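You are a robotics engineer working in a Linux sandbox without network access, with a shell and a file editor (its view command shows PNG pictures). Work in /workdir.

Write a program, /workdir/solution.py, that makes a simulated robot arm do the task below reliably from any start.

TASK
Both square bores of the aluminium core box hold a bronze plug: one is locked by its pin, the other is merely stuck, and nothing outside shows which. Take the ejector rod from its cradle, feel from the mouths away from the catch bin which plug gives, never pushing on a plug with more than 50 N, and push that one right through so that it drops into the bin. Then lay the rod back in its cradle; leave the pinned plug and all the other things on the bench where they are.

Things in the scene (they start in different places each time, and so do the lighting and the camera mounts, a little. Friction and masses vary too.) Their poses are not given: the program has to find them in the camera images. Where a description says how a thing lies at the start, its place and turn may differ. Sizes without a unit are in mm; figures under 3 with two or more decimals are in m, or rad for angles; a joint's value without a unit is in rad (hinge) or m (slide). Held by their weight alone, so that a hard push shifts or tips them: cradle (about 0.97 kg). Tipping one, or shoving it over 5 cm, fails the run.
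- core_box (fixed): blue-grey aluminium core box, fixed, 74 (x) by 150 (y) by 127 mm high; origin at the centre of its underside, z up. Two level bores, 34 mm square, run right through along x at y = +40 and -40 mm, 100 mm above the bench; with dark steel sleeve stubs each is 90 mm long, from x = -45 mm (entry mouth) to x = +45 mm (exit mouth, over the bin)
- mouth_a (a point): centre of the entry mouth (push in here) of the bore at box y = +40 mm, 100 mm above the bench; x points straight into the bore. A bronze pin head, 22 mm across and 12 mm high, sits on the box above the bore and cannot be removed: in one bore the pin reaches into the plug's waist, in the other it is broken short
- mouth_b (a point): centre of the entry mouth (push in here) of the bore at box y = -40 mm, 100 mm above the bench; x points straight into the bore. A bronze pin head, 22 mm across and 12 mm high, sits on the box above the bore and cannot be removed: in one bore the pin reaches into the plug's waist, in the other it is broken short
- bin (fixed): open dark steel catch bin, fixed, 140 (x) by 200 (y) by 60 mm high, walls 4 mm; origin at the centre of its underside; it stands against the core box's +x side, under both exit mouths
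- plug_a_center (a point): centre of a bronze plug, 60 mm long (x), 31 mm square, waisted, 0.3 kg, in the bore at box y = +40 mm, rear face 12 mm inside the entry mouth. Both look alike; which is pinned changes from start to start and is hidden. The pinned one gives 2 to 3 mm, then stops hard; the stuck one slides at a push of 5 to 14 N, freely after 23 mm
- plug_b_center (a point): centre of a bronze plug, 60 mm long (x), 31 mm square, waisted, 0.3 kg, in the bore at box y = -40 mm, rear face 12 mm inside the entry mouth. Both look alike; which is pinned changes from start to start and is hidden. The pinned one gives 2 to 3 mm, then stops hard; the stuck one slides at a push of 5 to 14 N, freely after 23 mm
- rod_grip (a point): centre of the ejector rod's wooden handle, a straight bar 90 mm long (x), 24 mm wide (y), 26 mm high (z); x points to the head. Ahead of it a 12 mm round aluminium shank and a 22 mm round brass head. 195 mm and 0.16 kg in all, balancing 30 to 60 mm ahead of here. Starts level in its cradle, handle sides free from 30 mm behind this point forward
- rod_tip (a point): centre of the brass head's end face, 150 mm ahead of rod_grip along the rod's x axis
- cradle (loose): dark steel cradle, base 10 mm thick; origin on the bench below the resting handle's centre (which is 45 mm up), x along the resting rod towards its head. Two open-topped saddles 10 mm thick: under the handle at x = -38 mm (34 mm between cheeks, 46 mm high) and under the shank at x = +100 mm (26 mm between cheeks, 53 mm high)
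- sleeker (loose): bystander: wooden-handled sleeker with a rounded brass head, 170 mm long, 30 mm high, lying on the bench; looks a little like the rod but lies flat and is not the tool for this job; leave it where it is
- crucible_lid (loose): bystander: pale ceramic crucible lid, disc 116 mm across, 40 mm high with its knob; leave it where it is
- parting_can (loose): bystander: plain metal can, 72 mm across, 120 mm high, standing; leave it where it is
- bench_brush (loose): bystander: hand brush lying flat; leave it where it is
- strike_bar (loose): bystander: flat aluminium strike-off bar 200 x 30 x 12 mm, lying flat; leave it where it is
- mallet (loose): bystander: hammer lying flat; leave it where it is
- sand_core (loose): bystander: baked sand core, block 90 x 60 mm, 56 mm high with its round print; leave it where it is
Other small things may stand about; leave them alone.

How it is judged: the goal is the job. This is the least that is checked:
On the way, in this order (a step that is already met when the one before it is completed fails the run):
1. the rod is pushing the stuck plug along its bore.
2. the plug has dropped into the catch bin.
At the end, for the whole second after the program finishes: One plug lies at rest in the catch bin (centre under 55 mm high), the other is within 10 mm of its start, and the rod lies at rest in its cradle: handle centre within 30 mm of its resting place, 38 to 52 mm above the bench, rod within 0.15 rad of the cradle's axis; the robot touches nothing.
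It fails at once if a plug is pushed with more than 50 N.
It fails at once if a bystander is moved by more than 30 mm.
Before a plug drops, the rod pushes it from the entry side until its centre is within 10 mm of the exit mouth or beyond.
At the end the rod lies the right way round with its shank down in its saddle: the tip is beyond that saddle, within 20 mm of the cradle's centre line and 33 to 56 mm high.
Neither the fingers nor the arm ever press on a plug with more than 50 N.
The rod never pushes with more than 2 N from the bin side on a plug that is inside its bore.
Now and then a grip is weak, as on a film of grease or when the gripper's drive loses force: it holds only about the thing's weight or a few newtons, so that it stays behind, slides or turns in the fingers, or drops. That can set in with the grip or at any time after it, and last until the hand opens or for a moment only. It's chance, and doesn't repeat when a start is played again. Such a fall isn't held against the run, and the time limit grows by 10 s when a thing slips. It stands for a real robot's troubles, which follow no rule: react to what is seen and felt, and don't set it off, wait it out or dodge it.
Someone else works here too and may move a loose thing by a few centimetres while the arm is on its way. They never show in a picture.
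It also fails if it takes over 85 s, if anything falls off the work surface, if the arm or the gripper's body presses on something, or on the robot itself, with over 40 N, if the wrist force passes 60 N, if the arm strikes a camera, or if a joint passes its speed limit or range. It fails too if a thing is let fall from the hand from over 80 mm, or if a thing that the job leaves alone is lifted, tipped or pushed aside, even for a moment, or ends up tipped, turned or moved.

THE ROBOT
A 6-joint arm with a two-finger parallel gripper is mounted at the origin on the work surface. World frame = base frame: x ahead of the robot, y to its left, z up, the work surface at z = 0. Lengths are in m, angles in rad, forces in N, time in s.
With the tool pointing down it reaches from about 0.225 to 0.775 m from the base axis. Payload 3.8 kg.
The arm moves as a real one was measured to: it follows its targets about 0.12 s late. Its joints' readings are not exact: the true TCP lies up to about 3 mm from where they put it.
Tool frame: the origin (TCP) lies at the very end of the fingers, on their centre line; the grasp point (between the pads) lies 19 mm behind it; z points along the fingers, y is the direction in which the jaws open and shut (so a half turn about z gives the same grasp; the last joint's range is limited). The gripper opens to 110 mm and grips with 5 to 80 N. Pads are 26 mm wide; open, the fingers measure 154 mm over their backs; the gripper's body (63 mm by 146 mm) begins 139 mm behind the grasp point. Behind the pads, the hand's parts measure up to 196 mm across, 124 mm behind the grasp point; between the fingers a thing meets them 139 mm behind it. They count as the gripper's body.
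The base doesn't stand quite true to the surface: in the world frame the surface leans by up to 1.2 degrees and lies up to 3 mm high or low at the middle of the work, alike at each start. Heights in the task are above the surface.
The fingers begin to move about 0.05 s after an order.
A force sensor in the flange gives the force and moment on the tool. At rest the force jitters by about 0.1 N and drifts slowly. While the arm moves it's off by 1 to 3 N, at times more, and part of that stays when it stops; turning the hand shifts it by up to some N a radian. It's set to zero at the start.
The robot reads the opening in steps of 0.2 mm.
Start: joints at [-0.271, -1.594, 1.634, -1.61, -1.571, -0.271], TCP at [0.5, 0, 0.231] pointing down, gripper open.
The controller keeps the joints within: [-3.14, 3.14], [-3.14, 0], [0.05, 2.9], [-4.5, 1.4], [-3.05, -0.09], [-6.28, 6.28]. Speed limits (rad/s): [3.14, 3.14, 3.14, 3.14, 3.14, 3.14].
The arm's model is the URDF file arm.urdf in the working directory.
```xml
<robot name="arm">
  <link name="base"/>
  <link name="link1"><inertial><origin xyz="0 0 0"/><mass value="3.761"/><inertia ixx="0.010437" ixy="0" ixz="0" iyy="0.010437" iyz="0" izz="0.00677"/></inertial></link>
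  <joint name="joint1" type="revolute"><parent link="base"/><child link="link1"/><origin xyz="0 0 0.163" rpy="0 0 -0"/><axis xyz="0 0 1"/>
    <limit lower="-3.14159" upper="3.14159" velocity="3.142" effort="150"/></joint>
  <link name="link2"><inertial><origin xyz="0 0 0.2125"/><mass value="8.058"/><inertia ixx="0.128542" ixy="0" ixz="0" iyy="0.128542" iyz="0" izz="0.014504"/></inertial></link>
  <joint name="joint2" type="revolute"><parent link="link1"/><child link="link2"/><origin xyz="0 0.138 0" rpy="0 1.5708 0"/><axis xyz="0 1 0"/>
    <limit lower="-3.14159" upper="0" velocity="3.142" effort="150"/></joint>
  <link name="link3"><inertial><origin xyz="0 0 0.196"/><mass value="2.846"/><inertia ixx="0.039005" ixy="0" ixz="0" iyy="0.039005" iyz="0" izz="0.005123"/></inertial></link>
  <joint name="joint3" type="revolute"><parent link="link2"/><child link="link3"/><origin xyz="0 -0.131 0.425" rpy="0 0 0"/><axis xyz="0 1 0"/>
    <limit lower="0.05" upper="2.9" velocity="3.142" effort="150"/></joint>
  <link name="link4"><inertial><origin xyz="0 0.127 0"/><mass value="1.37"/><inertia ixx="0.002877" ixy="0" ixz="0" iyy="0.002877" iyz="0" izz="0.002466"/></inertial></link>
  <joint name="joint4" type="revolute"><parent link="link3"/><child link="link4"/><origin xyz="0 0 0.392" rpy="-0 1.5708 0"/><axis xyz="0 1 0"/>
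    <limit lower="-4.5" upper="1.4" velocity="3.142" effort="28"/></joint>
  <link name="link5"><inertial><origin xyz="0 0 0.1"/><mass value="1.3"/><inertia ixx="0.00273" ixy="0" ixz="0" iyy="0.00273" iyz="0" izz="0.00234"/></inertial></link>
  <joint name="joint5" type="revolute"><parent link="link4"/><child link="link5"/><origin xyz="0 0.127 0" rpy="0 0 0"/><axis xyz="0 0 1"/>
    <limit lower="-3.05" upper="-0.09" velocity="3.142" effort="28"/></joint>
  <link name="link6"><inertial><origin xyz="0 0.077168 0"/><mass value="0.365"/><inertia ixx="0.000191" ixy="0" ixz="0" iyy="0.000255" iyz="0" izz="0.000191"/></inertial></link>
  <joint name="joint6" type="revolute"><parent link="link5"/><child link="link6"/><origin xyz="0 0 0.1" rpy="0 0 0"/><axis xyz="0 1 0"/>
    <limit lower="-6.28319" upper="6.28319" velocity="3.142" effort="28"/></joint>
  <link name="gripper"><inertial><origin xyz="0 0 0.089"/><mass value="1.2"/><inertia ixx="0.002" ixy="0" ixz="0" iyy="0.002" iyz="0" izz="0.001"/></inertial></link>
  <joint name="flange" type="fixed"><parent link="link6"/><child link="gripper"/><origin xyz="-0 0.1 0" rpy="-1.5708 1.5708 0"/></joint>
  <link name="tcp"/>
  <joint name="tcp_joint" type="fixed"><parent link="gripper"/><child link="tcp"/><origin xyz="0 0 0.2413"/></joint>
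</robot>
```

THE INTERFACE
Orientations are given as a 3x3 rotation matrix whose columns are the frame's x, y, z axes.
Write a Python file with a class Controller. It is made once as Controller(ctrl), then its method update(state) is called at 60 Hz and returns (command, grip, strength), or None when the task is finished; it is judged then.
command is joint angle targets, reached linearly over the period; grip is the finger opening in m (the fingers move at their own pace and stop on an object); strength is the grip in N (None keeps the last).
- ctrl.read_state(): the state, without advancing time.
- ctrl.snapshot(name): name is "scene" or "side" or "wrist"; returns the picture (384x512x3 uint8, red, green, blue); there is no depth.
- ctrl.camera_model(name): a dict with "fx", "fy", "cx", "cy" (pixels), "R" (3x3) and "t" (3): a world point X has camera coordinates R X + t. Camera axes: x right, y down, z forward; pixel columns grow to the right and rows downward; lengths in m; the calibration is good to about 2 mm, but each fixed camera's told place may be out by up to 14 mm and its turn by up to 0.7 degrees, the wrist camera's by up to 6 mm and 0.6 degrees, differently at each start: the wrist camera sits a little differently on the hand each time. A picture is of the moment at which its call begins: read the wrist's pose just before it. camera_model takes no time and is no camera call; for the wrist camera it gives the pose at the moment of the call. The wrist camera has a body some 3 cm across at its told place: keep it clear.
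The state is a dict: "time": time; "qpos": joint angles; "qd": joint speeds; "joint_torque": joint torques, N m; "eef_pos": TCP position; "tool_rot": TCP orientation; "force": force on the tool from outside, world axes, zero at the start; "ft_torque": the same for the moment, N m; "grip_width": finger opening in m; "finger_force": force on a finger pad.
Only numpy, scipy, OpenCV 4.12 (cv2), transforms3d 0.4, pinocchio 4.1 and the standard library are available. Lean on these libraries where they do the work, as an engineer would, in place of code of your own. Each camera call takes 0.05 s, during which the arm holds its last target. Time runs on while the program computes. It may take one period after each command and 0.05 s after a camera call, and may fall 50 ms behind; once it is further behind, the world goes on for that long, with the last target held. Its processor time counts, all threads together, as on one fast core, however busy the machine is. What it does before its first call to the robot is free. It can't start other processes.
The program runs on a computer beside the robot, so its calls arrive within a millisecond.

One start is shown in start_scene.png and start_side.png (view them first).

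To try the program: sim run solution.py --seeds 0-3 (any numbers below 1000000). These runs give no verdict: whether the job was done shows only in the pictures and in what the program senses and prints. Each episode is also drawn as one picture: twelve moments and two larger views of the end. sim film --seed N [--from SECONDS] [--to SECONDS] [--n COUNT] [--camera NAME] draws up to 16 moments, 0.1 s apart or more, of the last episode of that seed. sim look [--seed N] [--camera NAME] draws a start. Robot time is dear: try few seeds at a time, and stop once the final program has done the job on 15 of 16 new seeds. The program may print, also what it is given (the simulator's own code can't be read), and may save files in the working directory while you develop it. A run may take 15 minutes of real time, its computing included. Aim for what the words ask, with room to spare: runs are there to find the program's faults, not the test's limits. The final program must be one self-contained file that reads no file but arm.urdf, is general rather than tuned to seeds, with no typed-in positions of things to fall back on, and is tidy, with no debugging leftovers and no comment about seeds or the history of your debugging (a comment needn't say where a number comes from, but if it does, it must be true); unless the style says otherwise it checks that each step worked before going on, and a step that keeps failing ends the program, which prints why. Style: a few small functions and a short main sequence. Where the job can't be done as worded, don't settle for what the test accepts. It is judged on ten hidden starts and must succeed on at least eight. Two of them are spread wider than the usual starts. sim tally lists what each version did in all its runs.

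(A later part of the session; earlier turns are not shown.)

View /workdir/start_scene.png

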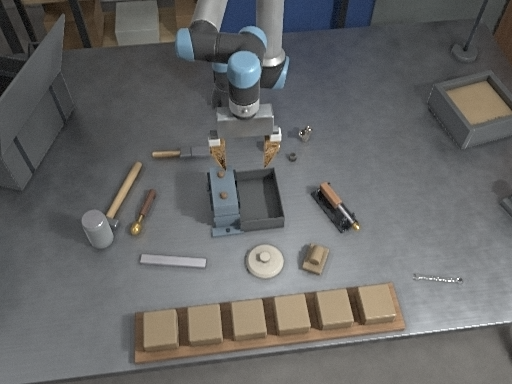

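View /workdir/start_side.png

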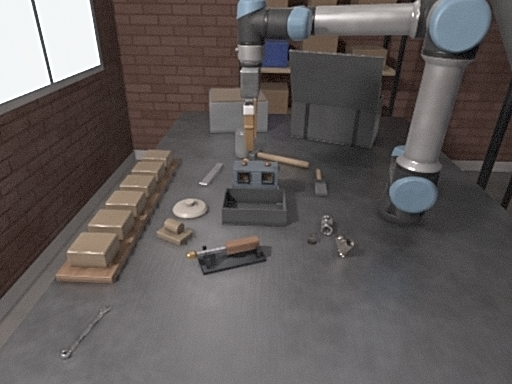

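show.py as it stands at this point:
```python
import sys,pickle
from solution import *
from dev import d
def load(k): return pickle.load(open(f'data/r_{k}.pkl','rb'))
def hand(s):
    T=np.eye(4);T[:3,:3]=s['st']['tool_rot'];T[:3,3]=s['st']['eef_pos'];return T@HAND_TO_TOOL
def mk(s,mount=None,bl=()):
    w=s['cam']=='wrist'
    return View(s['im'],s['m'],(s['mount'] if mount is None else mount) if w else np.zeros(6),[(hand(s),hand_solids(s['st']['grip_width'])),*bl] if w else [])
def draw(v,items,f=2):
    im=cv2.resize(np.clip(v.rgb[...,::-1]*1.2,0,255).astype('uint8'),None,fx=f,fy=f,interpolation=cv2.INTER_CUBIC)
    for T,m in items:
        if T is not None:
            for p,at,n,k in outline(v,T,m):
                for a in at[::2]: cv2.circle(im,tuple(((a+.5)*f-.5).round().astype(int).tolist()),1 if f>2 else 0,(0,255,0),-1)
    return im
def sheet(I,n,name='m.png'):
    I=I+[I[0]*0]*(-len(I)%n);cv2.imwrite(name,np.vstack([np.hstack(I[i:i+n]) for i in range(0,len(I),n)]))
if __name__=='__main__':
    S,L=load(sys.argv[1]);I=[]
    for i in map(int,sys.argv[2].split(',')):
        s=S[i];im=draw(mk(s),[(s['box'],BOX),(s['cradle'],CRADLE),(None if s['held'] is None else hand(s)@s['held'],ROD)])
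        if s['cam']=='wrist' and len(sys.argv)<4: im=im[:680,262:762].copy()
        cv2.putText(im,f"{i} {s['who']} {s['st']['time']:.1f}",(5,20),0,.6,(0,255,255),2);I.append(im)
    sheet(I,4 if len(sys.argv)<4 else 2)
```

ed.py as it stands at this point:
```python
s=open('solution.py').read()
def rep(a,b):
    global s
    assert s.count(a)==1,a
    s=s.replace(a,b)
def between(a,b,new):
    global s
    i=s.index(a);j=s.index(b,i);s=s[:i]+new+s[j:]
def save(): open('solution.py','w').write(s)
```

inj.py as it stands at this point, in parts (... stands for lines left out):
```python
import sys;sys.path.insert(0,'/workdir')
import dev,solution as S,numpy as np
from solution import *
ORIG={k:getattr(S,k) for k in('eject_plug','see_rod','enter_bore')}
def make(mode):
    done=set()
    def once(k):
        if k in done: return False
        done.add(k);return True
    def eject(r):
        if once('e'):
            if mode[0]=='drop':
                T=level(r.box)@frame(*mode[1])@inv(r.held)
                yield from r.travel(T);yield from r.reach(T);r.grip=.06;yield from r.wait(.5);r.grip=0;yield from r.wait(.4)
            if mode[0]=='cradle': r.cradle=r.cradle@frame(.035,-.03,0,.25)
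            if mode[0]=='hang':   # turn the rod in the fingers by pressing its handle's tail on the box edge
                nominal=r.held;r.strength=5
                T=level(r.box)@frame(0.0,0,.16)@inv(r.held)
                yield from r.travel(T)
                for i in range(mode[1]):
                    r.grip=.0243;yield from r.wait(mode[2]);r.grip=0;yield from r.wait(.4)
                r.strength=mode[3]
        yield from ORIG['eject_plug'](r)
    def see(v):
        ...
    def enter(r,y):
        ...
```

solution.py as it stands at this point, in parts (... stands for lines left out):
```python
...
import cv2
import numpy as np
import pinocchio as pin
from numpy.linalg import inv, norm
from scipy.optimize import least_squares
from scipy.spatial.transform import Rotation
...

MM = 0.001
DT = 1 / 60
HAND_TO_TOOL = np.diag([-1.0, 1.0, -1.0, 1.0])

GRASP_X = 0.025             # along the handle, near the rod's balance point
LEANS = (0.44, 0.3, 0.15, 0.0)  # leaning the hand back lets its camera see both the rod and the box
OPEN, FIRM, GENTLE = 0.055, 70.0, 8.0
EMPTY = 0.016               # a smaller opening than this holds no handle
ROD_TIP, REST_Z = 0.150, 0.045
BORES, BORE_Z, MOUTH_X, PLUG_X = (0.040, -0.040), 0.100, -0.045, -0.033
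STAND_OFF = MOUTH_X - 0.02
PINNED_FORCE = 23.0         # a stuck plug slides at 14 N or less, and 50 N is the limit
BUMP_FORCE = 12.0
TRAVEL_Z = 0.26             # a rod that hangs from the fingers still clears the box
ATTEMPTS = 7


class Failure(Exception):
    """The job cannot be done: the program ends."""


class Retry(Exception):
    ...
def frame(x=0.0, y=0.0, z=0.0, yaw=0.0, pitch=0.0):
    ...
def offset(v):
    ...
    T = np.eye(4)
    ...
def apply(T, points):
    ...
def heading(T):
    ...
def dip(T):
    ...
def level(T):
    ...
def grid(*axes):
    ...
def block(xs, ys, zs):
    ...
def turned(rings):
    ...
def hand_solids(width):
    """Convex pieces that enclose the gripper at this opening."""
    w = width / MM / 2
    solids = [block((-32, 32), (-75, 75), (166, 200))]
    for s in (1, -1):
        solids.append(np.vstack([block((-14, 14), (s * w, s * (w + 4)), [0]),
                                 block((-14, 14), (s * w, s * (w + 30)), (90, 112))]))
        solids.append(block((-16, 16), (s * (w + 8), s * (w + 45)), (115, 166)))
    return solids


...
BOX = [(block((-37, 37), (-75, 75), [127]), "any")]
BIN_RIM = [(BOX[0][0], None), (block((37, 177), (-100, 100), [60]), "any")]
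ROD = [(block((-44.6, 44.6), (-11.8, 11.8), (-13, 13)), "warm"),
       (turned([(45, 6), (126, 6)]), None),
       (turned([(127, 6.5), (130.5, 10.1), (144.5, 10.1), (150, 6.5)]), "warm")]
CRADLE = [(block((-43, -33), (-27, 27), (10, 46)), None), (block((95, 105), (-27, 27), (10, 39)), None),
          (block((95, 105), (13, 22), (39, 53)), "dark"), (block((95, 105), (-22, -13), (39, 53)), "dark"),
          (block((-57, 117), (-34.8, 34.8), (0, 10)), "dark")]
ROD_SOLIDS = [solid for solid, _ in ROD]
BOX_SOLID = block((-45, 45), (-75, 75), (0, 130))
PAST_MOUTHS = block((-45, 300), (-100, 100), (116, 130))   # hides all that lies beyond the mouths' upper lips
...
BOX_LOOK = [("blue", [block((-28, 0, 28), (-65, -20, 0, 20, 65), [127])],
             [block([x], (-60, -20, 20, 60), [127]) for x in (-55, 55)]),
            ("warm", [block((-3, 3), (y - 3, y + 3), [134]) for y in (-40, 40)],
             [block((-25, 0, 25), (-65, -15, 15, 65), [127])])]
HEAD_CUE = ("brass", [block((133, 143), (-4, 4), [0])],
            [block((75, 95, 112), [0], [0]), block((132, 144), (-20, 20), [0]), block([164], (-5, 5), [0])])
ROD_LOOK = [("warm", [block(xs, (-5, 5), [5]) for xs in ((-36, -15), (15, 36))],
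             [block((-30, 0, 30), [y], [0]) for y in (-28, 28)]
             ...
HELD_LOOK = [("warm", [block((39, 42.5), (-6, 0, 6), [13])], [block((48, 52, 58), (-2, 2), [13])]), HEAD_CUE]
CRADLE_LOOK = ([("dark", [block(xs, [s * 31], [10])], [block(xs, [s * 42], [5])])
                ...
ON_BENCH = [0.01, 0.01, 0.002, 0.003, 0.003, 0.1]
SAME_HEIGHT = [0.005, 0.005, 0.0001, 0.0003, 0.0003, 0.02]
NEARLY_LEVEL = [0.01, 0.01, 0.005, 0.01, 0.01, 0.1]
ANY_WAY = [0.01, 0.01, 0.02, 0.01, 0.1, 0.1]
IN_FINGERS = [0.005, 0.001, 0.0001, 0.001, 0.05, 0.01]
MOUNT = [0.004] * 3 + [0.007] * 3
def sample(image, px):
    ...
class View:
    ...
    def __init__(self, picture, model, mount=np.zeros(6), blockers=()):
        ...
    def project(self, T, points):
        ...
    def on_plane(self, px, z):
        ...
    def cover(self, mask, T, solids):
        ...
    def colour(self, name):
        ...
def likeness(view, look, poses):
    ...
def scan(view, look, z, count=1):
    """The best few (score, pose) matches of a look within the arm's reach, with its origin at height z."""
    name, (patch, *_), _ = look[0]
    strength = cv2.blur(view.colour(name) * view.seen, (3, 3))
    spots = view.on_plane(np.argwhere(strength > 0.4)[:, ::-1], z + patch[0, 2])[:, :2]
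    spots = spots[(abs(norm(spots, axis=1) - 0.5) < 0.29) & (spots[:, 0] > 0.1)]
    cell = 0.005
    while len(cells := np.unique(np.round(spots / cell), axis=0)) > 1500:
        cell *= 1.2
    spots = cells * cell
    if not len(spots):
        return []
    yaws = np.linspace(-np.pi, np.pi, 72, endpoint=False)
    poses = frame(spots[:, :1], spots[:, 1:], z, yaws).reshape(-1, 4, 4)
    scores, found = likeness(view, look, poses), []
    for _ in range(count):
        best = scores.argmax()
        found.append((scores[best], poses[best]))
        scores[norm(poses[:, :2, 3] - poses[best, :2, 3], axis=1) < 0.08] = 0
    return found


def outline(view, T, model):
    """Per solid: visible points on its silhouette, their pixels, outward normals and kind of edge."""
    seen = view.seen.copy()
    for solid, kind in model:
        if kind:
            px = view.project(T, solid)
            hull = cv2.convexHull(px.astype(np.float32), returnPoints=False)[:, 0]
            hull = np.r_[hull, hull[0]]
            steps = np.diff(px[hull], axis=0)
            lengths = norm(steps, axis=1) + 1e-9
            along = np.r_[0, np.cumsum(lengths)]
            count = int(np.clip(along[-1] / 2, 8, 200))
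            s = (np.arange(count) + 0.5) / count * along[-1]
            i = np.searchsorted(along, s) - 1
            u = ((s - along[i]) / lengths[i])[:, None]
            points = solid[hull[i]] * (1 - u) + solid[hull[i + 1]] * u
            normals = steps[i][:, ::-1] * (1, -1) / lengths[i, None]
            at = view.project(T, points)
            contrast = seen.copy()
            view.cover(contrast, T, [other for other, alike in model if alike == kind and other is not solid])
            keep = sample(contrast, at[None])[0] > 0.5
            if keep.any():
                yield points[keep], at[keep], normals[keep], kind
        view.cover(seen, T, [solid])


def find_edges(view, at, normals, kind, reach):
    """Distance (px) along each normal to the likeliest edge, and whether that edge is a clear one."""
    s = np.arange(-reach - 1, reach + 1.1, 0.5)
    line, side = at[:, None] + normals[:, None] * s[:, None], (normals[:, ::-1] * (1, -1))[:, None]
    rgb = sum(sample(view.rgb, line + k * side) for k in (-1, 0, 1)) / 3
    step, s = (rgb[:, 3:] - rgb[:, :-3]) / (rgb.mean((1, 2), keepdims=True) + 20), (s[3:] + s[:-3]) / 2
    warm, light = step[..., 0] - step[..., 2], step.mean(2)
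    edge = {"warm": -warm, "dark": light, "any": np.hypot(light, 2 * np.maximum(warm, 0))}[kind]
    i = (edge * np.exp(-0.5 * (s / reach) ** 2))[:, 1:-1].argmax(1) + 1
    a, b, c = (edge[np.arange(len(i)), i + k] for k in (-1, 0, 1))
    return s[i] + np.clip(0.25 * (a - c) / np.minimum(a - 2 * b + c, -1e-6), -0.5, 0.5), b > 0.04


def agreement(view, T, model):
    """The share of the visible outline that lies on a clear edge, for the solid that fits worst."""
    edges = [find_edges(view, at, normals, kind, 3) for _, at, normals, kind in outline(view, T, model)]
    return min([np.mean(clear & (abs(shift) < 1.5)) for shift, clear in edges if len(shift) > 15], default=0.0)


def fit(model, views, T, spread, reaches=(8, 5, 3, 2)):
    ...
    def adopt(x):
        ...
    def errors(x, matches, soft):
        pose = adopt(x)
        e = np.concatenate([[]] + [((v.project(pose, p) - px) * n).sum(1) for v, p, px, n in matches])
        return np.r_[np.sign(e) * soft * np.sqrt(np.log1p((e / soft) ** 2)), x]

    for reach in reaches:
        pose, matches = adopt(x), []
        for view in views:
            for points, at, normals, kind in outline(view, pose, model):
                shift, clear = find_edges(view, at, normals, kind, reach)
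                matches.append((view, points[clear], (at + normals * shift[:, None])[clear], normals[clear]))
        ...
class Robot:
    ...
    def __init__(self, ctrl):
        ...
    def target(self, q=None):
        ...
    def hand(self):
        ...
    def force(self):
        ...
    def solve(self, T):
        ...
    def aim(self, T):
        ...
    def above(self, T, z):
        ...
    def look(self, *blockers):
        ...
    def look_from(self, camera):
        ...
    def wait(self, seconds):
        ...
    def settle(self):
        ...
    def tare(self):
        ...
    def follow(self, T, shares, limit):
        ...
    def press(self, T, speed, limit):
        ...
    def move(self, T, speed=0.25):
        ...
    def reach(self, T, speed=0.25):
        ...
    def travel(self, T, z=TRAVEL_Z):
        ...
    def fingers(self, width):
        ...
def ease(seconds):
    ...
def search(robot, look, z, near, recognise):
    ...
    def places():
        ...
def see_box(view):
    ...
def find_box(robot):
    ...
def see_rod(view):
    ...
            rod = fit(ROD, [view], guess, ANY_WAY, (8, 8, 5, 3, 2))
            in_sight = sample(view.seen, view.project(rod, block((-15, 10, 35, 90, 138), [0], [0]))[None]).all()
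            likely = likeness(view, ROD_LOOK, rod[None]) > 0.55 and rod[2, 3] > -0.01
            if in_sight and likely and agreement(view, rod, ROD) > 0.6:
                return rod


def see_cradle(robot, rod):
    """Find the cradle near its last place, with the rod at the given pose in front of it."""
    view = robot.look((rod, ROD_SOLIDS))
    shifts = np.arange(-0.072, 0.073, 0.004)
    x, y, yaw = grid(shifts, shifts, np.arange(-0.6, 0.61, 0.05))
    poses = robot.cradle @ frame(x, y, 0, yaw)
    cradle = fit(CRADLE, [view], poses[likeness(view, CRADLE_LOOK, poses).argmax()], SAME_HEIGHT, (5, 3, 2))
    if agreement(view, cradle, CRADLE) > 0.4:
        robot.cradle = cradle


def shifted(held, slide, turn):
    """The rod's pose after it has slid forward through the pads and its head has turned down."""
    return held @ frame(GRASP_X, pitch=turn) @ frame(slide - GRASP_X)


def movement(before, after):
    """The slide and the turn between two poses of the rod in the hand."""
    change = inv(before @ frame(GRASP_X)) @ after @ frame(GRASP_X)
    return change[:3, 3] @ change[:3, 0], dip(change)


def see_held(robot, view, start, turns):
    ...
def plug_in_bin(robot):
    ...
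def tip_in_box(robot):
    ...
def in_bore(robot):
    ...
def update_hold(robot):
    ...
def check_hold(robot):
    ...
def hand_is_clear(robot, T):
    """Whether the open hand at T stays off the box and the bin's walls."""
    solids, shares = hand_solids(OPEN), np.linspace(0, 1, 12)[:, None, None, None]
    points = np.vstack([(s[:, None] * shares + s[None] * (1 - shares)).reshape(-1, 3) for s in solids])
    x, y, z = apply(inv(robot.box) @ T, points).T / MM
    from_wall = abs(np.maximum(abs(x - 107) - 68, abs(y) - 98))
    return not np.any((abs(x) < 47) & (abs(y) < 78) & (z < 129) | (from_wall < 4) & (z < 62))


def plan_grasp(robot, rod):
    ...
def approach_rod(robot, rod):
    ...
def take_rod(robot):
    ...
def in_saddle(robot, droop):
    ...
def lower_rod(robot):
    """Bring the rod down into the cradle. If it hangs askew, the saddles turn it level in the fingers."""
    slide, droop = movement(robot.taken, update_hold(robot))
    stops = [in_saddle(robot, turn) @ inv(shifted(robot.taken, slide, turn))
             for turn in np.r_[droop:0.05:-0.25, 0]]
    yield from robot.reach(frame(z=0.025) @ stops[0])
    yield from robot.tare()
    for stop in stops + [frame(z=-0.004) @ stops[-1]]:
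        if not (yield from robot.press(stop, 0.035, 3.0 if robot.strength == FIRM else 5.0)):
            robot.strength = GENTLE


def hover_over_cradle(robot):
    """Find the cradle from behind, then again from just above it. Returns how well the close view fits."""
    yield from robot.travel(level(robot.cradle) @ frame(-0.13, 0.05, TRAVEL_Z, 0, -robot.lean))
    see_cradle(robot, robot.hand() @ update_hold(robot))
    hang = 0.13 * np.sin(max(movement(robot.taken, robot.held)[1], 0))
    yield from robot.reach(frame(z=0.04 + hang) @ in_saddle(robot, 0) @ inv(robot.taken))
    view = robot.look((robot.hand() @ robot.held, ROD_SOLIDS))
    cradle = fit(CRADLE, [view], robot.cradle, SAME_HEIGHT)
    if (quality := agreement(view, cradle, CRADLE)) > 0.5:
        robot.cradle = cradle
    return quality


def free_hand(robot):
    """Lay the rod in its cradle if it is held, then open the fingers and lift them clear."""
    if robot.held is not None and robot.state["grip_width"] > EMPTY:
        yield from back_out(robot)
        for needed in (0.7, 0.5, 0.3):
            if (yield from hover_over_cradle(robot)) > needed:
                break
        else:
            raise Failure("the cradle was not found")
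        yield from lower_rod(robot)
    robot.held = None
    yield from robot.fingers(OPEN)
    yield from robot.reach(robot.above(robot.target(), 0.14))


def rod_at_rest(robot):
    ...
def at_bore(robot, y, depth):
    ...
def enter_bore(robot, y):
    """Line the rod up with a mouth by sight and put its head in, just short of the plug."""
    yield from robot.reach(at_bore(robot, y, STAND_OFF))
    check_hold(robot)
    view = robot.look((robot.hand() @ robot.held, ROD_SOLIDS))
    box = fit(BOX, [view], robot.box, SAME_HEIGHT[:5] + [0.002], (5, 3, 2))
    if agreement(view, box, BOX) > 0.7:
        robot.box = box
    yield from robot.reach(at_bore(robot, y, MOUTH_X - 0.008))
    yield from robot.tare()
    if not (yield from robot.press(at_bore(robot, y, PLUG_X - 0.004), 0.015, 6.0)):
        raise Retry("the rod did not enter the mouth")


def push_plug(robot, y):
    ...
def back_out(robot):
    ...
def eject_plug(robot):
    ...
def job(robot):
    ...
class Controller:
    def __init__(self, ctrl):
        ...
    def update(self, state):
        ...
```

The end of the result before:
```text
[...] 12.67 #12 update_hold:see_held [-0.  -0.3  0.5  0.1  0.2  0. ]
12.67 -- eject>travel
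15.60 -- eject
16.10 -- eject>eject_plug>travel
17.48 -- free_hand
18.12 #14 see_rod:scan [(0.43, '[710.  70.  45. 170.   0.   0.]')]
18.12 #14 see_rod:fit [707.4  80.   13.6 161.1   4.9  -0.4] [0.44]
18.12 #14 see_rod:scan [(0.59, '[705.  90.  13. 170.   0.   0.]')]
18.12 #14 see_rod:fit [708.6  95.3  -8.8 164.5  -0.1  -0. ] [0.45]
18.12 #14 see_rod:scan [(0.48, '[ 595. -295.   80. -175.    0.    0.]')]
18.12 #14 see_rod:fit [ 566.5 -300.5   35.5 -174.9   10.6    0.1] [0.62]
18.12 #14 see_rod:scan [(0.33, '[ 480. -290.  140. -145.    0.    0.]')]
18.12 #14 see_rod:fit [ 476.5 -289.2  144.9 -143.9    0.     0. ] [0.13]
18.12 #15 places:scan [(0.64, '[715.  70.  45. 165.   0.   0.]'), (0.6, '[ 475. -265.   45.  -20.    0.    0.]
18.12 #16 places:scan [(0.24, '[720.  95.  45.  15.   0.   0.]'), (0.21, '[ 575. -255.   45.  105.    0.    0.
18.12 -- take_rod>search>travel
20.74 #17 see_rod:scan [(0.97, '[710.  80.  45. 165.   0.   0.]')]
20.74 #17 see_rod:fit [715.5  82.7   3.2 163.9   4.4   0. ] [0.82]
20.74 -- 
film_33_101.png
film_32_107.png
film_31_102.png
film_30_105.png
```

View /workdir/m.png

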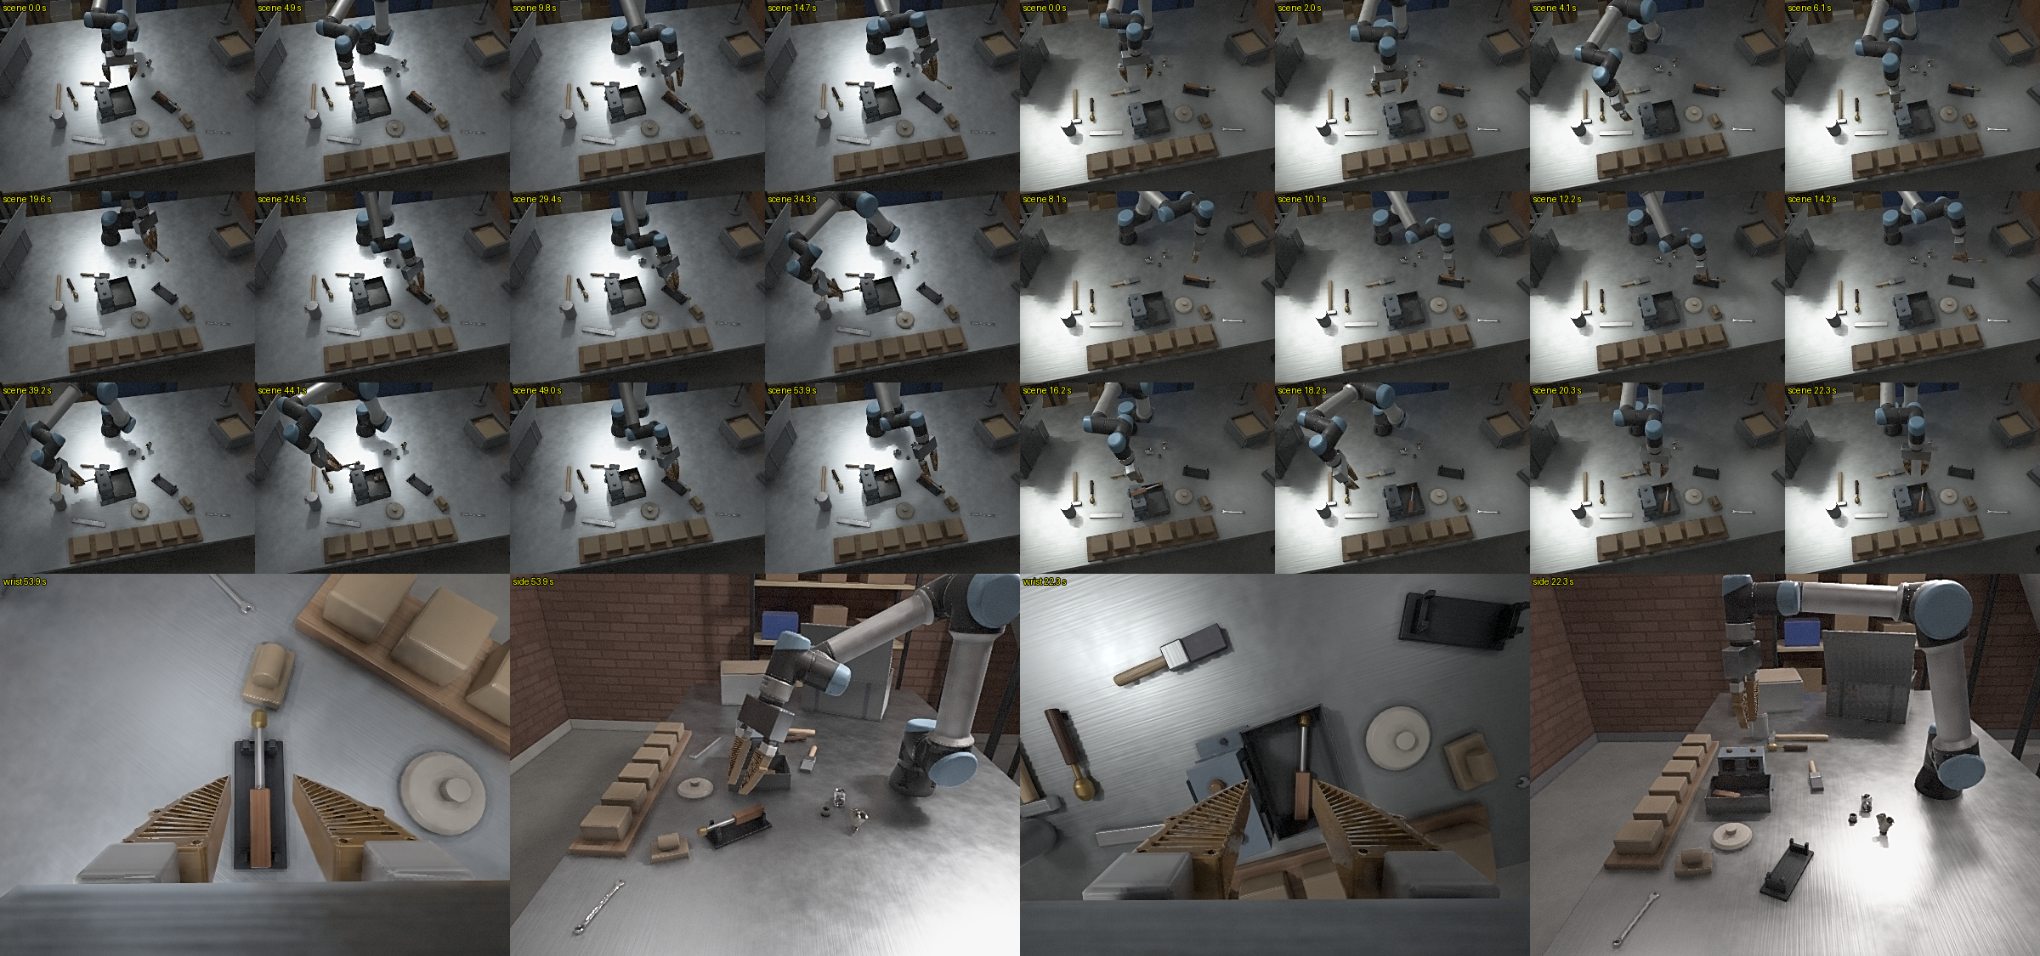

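```bash
cd /workdir; python show.py 24513 26,27,28,29
```

View /workdir/m.png

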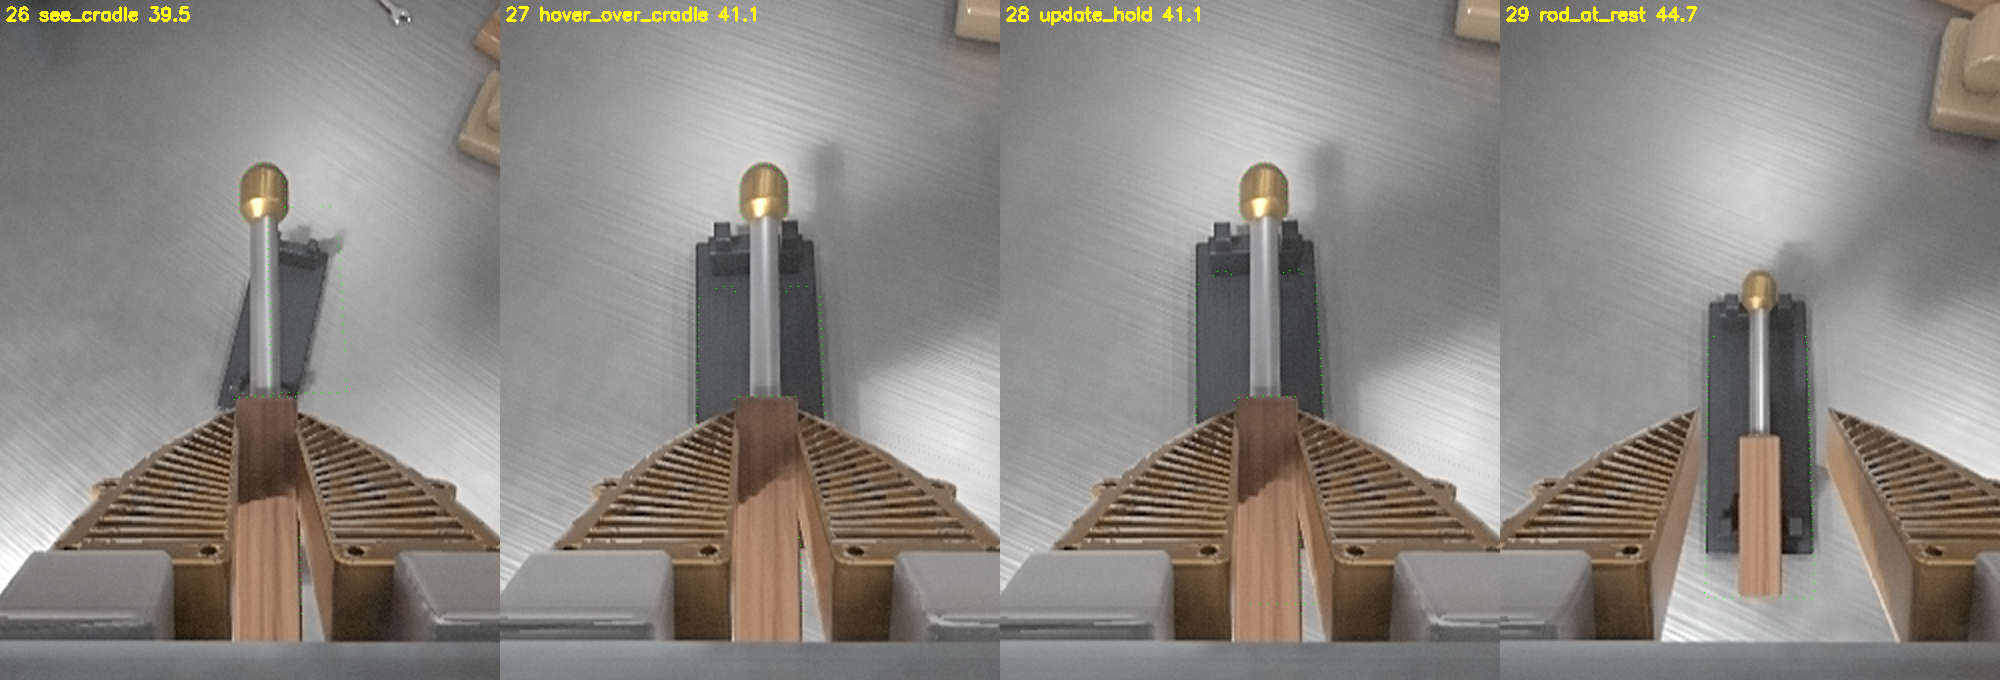

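```bash
cd /workdir; python - <<'E'
from ed import *
between("def agreement(","def fit(",'''def on_edges(view, T, model):
    """Per visible solid: which points of its outline lie on a clear edge."""
    edges = [find_edges(view, at, normals, kind, 3) for _, at, normals, kind in outline(view, T, model)]
    return [clear & (abs(shift) < 1.5) for shift, clear in edges]


def agreement(view, T, model):
    """The share of the outline that lies on edges, for the solid that fits worst."""
    return min([hits.mean() for hits in on_edges(view, T, model) if len(hits) > 15], default=0.0)


''')
between("def see_cradle(","def shifted(",'''def see_cradle(robot, rod):
    """Look for the cradle near its last place, past the rod. Returns the agreement, and adopts a fair one."""
    view = robot.look((rod, ROD_SOLIDS))
    shifts = np.arange(-0.072, 0.073, 0.004)
    x, y, yaw = grid(shifts, shifts, np.arange(-0.6, 0.61, 0.05))
    poses = robot.cradle @ frame(x, y, 0, yaw)
    starts = robot.cradle, poses[likeness(view, CRADLE_LOOK, poses).argmax()]
    lengthwise = frame(np.arange(-0.039, 0.04, 0.003))    # the long sides say little about this direction
    poses = np.vstack([fit(CRADLE, [view], start, SAME_HEIGHT) @ lengthwise for start in starts])
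    best = max(poses, key=lambda T: sum((hits - 0.5).sum() for hits in on_edges(view, T, CRADLE)))
    cradle = fit(CRADLE, [view], best, SAME_HEIGHT, (3, 2))
    if (quality := agreement(view, cradle, CRADLE)) > 0.5:
        robot.cradle = cradle
    return quality


''')
between('''    view = robot.look((robot.hand() @ robot.held, ROD_SOLIDS))
    cradle = fit(''',"def free_hand",'''    return see_cradle(robot, robot.hand() @ robot.held)


''')
rep("frame(-0.13, 0.05, TRAVEL_Z","frame(-0.14, 0.07, TRAVEL_Z")
rep("0.055, 70.0","0.046, 70.0")
rep("(s * (w + 8), s * (w + 45)), (115, 166)","(s * (w + 8), s * (w + 45)), (130, 166)")
rep("(abs(x) < 47) & (abs(y) < 78) & (z < 129) | (from_wall < 4) & (z < 62)","(abs(x) < 42) & (abs(y) < 75) & (z < 127) | (from_wall < 2) & (z < 60)")
save()
E
cat > t8.py <<'E'
from show import *
import glob,time
rng=np.random.default_rng(0)
class R:
    def look(s,*b): return mk(s.s,bl=b)
for f in sorted(glob.glob('data/r_*.pkl')):
    S,L=load(f[7:-4]);ii=[i for i,s in enumerate(S) if s['who'] in('see_cradle','hover_over_cradle') and s['held'] is not None]
    if not ii or S[-1]['cradle'] is None: continue
    true=S[-1]['cradle'];o=[]
    for i in ii[:2]:
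        for k in range(3):
            r=R();r.s=S[i];r.cradle=true@frame(*rng.uniform(-.04,.04,2),0,rng.uniform(-.3,.3));t=time.time()
            q=see_cradle(r,hand(r.s)@r.s['held']);e=inv(true)@r.cradle;o.append(f"({e[0,3]*1e3:.0f},{e[1,3]*1e3:.0f},{np.degrees(heading(e)):.0f} q{q:.1f})")
    print(f[7:-4],*o,round(time.time()-t,2))
E
OMP_NUM_THREADS=1 python t8.py
```

```text
18516 (2,-1,1 q1.0) (2,-1,2 q1.0) (2,-1,2 q1.0) (35,25,-17 q0.3) (29,-37,8 q0.4) (-0,0,-0 q1.0) 0.32
23114 (2,-2,2 q0.9) (2,-1,2 q0.9) (2,-2,0 q0.9) (38,15,5 q0.3) (15,-9,-13 q0.2) (-0,0,-0 q1.0) 0.28
24513 (1,0,-0 q0.9) (1,0,-0 q0.9) (1,0,-0 q0.9) (0,0,-0 q1.0) (0,0,-0 q1.0) (0,0,-0 q1.0) 0.28
41171 (2,-18,-2 q0.5) (24,-22,-15 q0.5) (2,-2,2 q1.0) (-2,-2,-0 q0.9) (-2,-2,-0 q0.9) (-2,-2,1 q1.0) 0.26
4768 (2,-1,0 q1.0) (2,-1,0 q1.0) (2,-1,0 q1.0) 0.27
4948 (1,-2,-0 q1.0) (1,-2,-0 q1.0) (1,-2,0 q1.0) (-0,-0,0 q1.0) (0,0,-0 q1.0) (-0,0,-0 q1.0) 0.27
53503 (2,2,0 q1.0) (2,2,0 q1.0) (2,2,0 q1.0) (2,2,0 q1.0) (2,2,0 q1.0) (2,2,0 q1.0) 0.26
55734 (1,2,-0 q1.0) (1,2,-0 q1.0) (1,2,-0 q1.0) (31,-22,-13 q0.4) (0,-0,0 q1.0) (0,0,-0 q1.0) 0.28
60833 (7,0,-0 q1.0) (7,0,-0 q1.0) (7,0,-0 q1.0) (5,0,-0 q1.0) (5,0,-0 q1.0) (-39,-11,-14 q0.0) 0.25
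61494 (1,-1,1 q1.0) (1,-1,1 q1.0) (1,-1,1 q1.0) (-0,0,-0 q1.0) (-26,-16,9 q0.5) (0,0,-0 q1.0) 0.26
63836 (2,1,-0 q1.0) (2,1,-0 q1.0) (2,1,-0 q1.0) (29,-20,-12 q0.0) (-13,12,-7 q0.6) (-8,33,2 q0.2) 0.26
64045 (3,-1,0 q1.0) (3,-1,0 q1.0) (3,-1,0 q1.0) (-0,0,-0 q1.0) (-31,12,-7 q0.7) (6,8,16 q0.2) 0.26
94325 (2,-2,0 q1.0) (2,-2,0 q1.0) (2,-2,0 q1.0) (1,-14,11 q0.6) (21,33,-13 q0.4) (-17,-20,13 q0.6) 0.25
9669 (12,2,0 q1.0) (12,2,0 q1.0) (12,2,0 q1.0) (-38,16,-11 q0.6) (25,-1,17 q0.4) (10,14,-15 q0.5) 0.26
```

```bash
cd /workdir; grep cradle:fit data/r_9669.txt data/r_60833.txt; grep approach_rod:fit data/r_9669.txt | tail -1; python - <<'E'
from ed import *
between("    scores, found = likeness(view, look, poses), []","def outline(",'''    return best_few(likeness(view, look, poses), poses, count, 0.08)


''')
rep("def scan(",'''def best_few(scores, poses, count, apart):
    """The best (score, pose) pairs that lie at least this far from one another."""
    found = []
    for _ in range(count):
        best = scores.argmax()
        found.append((scores[best], poses[best]))
        scores = scores * (norm(poses[:, :2, 3] - poses[best, :2, 3], axis=1) > apart)
    return found


def scan(''')
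rep("starts = robot.cradle, poses[likeness(view, CRADLE_LOOK, poses).argmax()]","starts = [robot.cradle] + [T for _, T in best_few(likeness(view, CRADLE_LOOK, poses), poses, 2, 0.03)]")
rep("CRADLE)) > 0.5:","CRADLE)) > needed:")
rep("def see_cradle(robot, rod):","def see_cradle(robot, rod, needed=0.7):")
between('''    if (quality :=''',"def shifted(",'''    if found := agreement(view, cradle, CRADLE) > needed:
        robot.cradle = cradle
    return found


''')
rep("Returns the agreement, and adopts a fair one.","Returns whether it was found.")
rep('''def hover_over_cradle(robot):
    """Find the cradle from behind, then again from just above it. Returns how well the close view fits."""''','''def hover_over_cradle(robot, needed):
    """Find the cradle from behind, then again from just above it. Returns whether it is there."""''')
rep("see_cradle(robot, robot.hand() @ update_hold(robot))","see_cradle(robot, robot.hand() @ update_hold(robot), needed)")
rep("return see_cradle(robot, robot.hand() @ robot.held)","return see_cradle(robot, robot.hand() @ update_hold(robot), needed)")
rep('''        for needed in (0.7, 0.5, 0.3):
            if (yield from hover_over_cradle(robot)) > needed:''','''        for needed in (0.75, 0.6, 0.4):
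            if (yield from hover_over_cradle(robot, needed)):''')
rep("slide, droop = movement(robot.taken, update_hold(robot))","slide, droop = movement(robot.taken, robot.held)")
save()
E
sed -i 's/q=see_cradle(r,hand(r.s)@r.s\[.held.\])/q=see_cradle(r,hand(r.s)@r.s["held"],.75)/' t8.py; OMP_NUM_THREADS=1 python t8.py
```

```text
data/r_9669.txt:35.61 #28 see_cradle:fit [532.4 244.8  -1.5  35.9  -0.2  -0.2] [1.0]
data/r_9669.txt:37.21 #29 hover_over_cradle:fit [534.5 243.8  -1.5  36.1  -0.2  -0.2] [1.0]
data/r_9669.txt:40.71 #32 see_cradle:fit [533.9 243.6  -1.5  36.1  -0.2  -0.2] [0.97]
data/r_60833.txt:42.22 #30 see_cradle:fit [352.4 310.4  -1.5  41.3   0.7  -0.4] [1.0]
data/r_60833.txt:43.78 #31 hover_over_cradle:fit [354.1 312.1  -1.6  40.8   0.7  -0.4] [0.98]
data/r_60833.txt:47.30 #34 see_cradle:fit [357.7 315.1  -1.6  40.7   0.7  -0.4] [0.99]
12.12 #10 approach_rod:fit [533.5 243.3  43.5  36.   -0.2  -0.2] [0.8, 0.9, 1.0]
18516 (2,-1,1 q1.0) (2,-1,2 q1.0) (2,-1,2 q1.0) (-0,0,-0 q1.0) (-0,0,-0 q1.0) (-0,0,-0 q1.0) 0.33
23114 (2,-2,2 q1.0) (2,-1,2 q1.0) (2,-2,0 q1.0) (-0,0,-0 q1.0) (-0,0,-0 q1.0) (-0,0,-0 q1.0) 0.34
24513 (1,0,-0 q1.0) (1,0,-0 q1.0) (1,0,-0 q1.0) (0,0,-0 q1.0) (0,0,-0 q1.0) (0,0,0 q1.0) 0.34
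41171 (-13,-28,-2 q0.0) (24,-22,-15 q0.0) (2,-2,2 q1.0) (-2,-2,-0 q1.0) (-2,-2,-0 q1.0) (-2,-2,1 q1.0) 0.3
4768 (2,-1,0 q1.0) (2,-1,0 q1.0) (2,-1,0 q1.0) 0.33
4948 (1,-2,-0 q1.0) (1,-2,-0 q1.0) (1,-2,0 q1.0) (-0,-0,0 q1.0) (0,0,-0 q1.0) (-0,0,-0 q1.0) 0.36
53503 (2,2,0 q1.0) (2,2,0 q1.0) (2,2,0 q1.0) (2,2,0 q1.0) (2,2,0 q1.0) (2,2,0 q1.0) 0.32
55734 (1,2,-0 q1.0) (1,2,-0 q1.0) (1,2,-0 q1.0) (-0,-0,0 q1.0) (0,-0,0 q1.0) (0,0,-0 q1.0) 0.37
60833 (7,0,-0 q1.0) (7,0,-0 q1.0) (7,0,-0 q1.0) (5,0,-0 q1.0) (5,0,-0 q1.0) (5,0,-0 q1.0) 0.35
61494 (1,-1,1 q1.0) (1,-1,1 q1.0) (1,-1,1 q1.0) (-0,0,-0 q1.0) (-15,-18,12 q0.0) (-0,0,-0 q1.0) 0.35
63836 (2,1,-0 q1.0) (2,1,0 q1.0) (2,1,-0 q1.0) (19,-0,0 q1.0) (5,-0,0 q1.0) (19,0,-0 q1.0) 0.34
64045 (3,-1,0 q1.0) (3,-1,0 q1.0) (3,-1,0 q1.0) (-0,0,-0 q1.0) (5,0,-0 q1.0) (0,-1,1 q1.0) 0.36
94325 (2,-2,0 q1.0) (2,-2,0 q1.0) (2,-2,0 q1.0) (-0,-0,0 q1.0) (-0,0,-0 q1.0) (-0,0,-0 q1.0) 0.32
9669 (12,2,0 q1.0) (12,2,0 q1.0) (12,2,0 q1.0) (0,-0,0 q1.0) (25,-1,17 q0.0) (0,-0,0 q1.0) 0.33
```

```bash
cd /workdir; cat > t9.py <<'E'
from show import *
I=[]
for k,j in ((63836,1),(9669,0),(60833,1),(64045,1),(61494,1),(41171,0)):
    S,L=load(k);i=[i for i,s in enumerate(S) if s['who'] in('see_cradle','hover_over_cradle') and s['held'] is not None][j]
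    s=S[i];T=S[-1]['cradle'];v=mk(s,bl=[(hand(s)@s['held'],ROD_SOLIDS)]);im=draw(v,[],5)
    for p,at,n,_ in outline(v,T,CRADLE):
        for a in at: cv2.circle(im,tuple(((a+.5)*5-.5).round().astype(int).tolist()),1,(0,255,0),-1)
    c=(v.project(T,np.array([[.05,0,.03]]))[0]*5).astype(int);I.append(im[c[1]-330:c[1]+330,c[0]-280:c[0]+280])
sheet(I,3)
E
python t9.py
```

View /workdir/m.png

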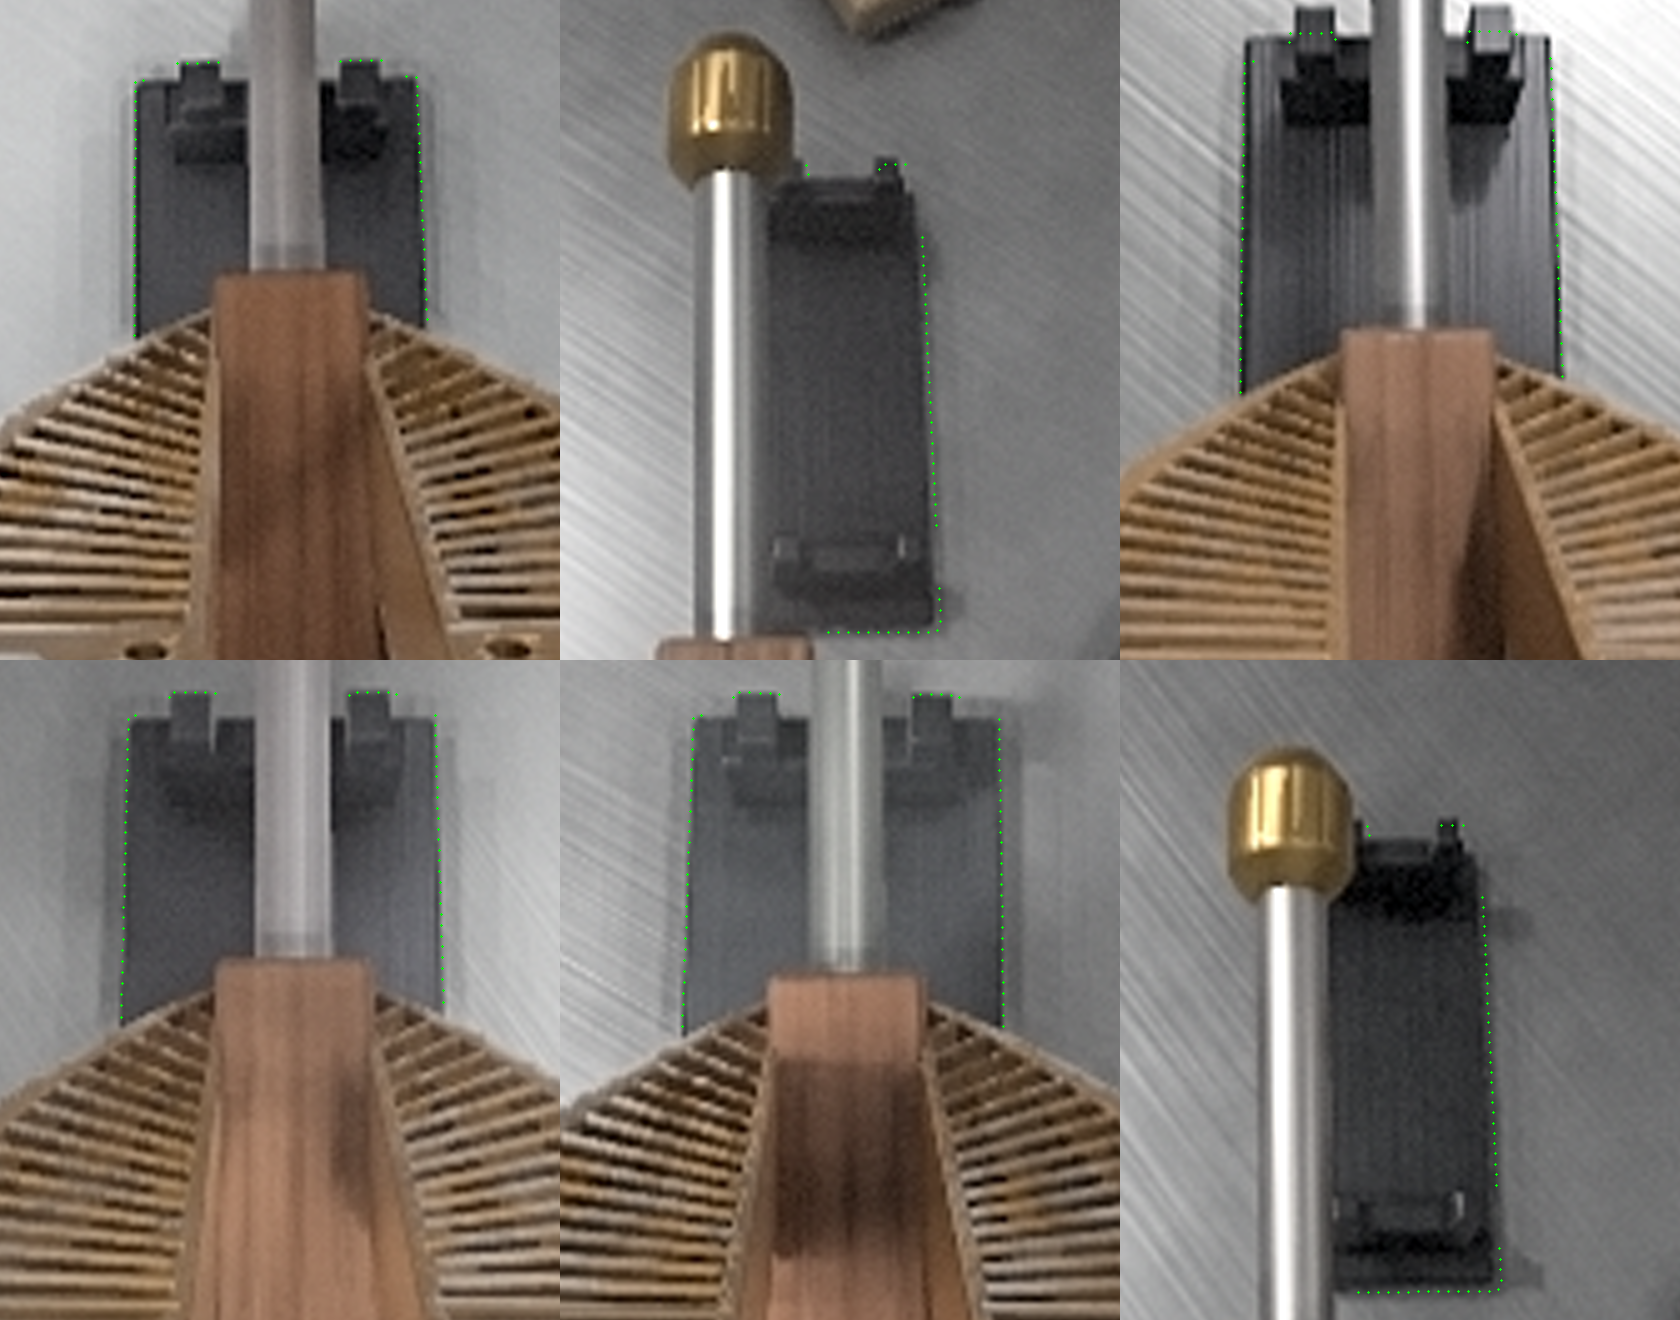

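```bash
cd /workdir; python - <<'E'
from ed import *
rep("-0.5, 0.5), b > 0.04","-0.5, 0.5), b")
rep("to the likeliest edge, and whether that edge is a clear one.","to the likeliest edge, and that edge's contrast.")
rep('''which points of its outline lie on a clear edge.''','''the contrast of the edge, if any, under each point of its outline.''')
rep("[clear & (abs(shift) < 1.5) for shift, clear in edges]","[contrast * (abs(shift) < 1.5) for shift, contrast in edges]")
rep("[hits.mean() for hits in on_edges(view, T, model) if len(hits) > 15]","[np.mean(c > FAINT) for c in on_edges(view, T, model) if len(c) > 15]")
rep('''shift, clear = find_edges(view, at, normals, kind, reach)
''','''shift, contrast = find_edges(view, at, normals, kind, reach)
                clear = contrast > FAINT
''')
rep("sum((hits - 0.5).sum() for hits in on_edges(view, T, CRADLE))","sum((c.clip(0, 0.6) - 0.15).sum() for c in on_edges(view, T, CRADLE))")
rep("ATTEMPTS = 7","FAINT = 0.04                # least contrast that counts as an edge\nATTEMPTS = 7")
rep('''            contrast = seen.copy()
            view.cover(contrast, T,''','''            distinct = seen.copy()      # no edge shows against another solid of the same colour
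            view.cover(distinct, T,''')
rep("sample(contrast, at[None])","sample(distinct, at[None])")
save()
E
OMP_NUM_THREADS=1 python t8.py
mk(){ printf "import sys;sys.path.insert(0,'/workdir')\nimport inj\nController=inj.make($2)\n" > i_$1.py; }
python - <<'E'
s=open('inj.py').read()
i=s.index("            if mode[0]=='hang'");j=s.index("        yield from ORIG['eject_plug']")
s=s[:i]+'''            if mode[0]=='weak': r.strength=5
            if mode[0]=='hang':   # turn the rod in gentle fingers by pressing the handle's tail on the box top
                T=level(r.box)@frame(-.075,0,.155,np.pi)@inv(r.held)
                yield from r.travel(T);yield from r.reach(T);r.strength=8
                for a in np.linspace(0,mode[1],6):
                    yield from r.press(frame(*(level(r.box)[:3,0]*.035*a))@frame(z=-.015-.035*np.sin(a))@T,.03,15)
                r.strength=70;yield from r.wait(.2);print('hang',movement(r.taken,update_hold(r)))
'''+s[j:]
open('inj.py','w').write(s)
E
mk weak "('weak',)"; mk bin "('drop',(.11,0.045,.08,-1.5))"
sim run i_weak.py --seeds 104,102 | grep -v drawn;  sim run i_bin.py --seeds 107 | grep -v drawn
```

```text
18516 (2,-1,1 q1.0) (2,-1,2 q1.0) (2,-1,2 q1.0) (-0,0,-0 q1.0) (-0,0,-0 q1.0) (-0,0,-0 q1.0) 0.36
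23114 (2,-2,2 q1.0) (2,-1,2 q1.0) (2,-2,0 q1.0) (-0,0,-0 q1.0) (-0,0,-0 q1.0) (-0,0,-0 q1.0) 0.36
24513 (1,0,-0 q1.0) (1,0,-0 q1.0) (1,0,-0 q1.0) (0,0,-0 q1.0) (0,0,-0 q1.0) (0,0,0 q1.0) 0.35
41171 (-13,-28,-2 q0.0) (24,-22,-15 q0.0) (2,-2,2 q1.0) (-2,-2,2 q1.0) (-2,-2,-0 q1.0) (-2,-2,1 q1.0) 0.32
4768 (2,-1,0 q1.0) (2,-1,0 q1.0) (2,-1,0 q1.0) 0.34
4948 (1,-2,-0 q1.0) (1,-2,-0 q1.0) (1,-2,0 q1.0) (-0,-0,0 q1.0) (0,0,-0 q1.0) (-0,0,-0 q1.0) 0.33
53503 (2,2,0 q1.0) (2,2,0 q1.0) (2,2,0 q1.0) (2,2,0 q1.0) (2,2,0 q1.0) (2,2,0 q1.0) 0.31
55734 (1,2,-0 q1.0) (1,2,-0 q1.0) (1,2,-0 q1.0) (-0,-0,0 q1.0) (0,-0,0 q1.0) (0,0,-0 q1.0) 0.35
60833 (-2,0,-0 q1.0) (-2,0,-0 q1.0) (-2,0,-0 q1.0) (5,0,-0 q1.0) (5,0,-0 q1.0) (5,0,-0 q1.0) 0.35
61494 (1,-1,1 q1.0) (1,-1,1 q1.0) (1,-1,1 q1.0) (-0,0,-0 q1.0) (-15,-18,12 q0.0) (-0,0,-0 q1.0) 0.33
63836 (2,1,-0 q1.0) (2,1,0 q1.0) (2,1,-0 q1.0) (19,-0,0 q1.0) (5,-0,0 q1.0) (19,0,-0 q1.0) 0.31
64045 (3,-1,0 q1.0) (3,-1,0 q1.0) (3,-1,0 q1.0) (-0,0,-0 q1.0) (5,0,-0 q1.0) (0,-1,1 q1.0) 0.34
94325 (2,-2,0 q1.0) (2,-2,0 q1.0) (2,-2,0 q1.0) (-0,-0,0 q1.0) (-0,0,-0 q1.0) (-0,0,-0 q1.0) 0.33
9669 (-1,2,-0 q1.0) (-1,2,-0 q1.0) (-1,2,-0 q1.0) (0,-0,0 q1.0) (25,-1,17 q0.0) (0,-0,0 q1.0) 0.33
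seed 104: ran (64.33 s, 2.54 s of it while the program computed)
  peaks (forces smoothed over 0.04 s; joint_speed as a share of its limit): {'wrist_N': 22.3, 'joint_speed': 0.72}
  printed:
    trying again: the rod slid -10 mm and turned 0.01 rad in the fingers
    done: a plug is in the bin and the rod is in its cradle
    r_64045 mount [-0.9  3.7 -3.5  0.6 -1.7 -1.9] box [518.4 -36.8   0.   80.5  -0.6  -0.8] lean 0.44 weak [12.6, 12.7, 12.9, 13.1, 13.2, 13.4, 13.6, 13.7]
seed 102: ran (37.01 s, 2.34 s of it while the program computed)
  peaks (forces smoothed over 0.04 s; joint_speed as a share of its limit): {'wrist_N': 6.24, 'joint_speed': 0.73}
  printed:
    done: a plug is in the bin and the rod is in its cradle
    r_4948 mount [  0.6  -0.3   1.5   5.8  -0.  -16. ] box [528.7 -14.3  -1.   84.4  -0.4  -0.8] lean 0.44 weak [12.6, 12.8, 12.9, 13.1, 13.3, 13.4, 13.6, 13.8]
2 run
seed 107: ran (57.03 s, 2.07 s of it while the program computed)
  peaks (forces smoothed over 0.04 s; joint_speed as a share of its limit): {'wrist_N': 7.3, 'joint_speed': 0.73}
  printed:
    trying again: the rod did not come up with the hand
    trying again: the rod left the fingers
    done: a plug is in the bin and the rod is in its cradle
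    r_63836 mount [  1.1   1.6  -0.8   7.2  -2.9 -15.8] box [ 529.8 -109.6   -0.3   97.2   -0.3   -0.6] lean 0.44 weak [12.1, 12.2, 12.4, 12.6, 12.8, 13.0, 13.1, 13.3]
1 run
```

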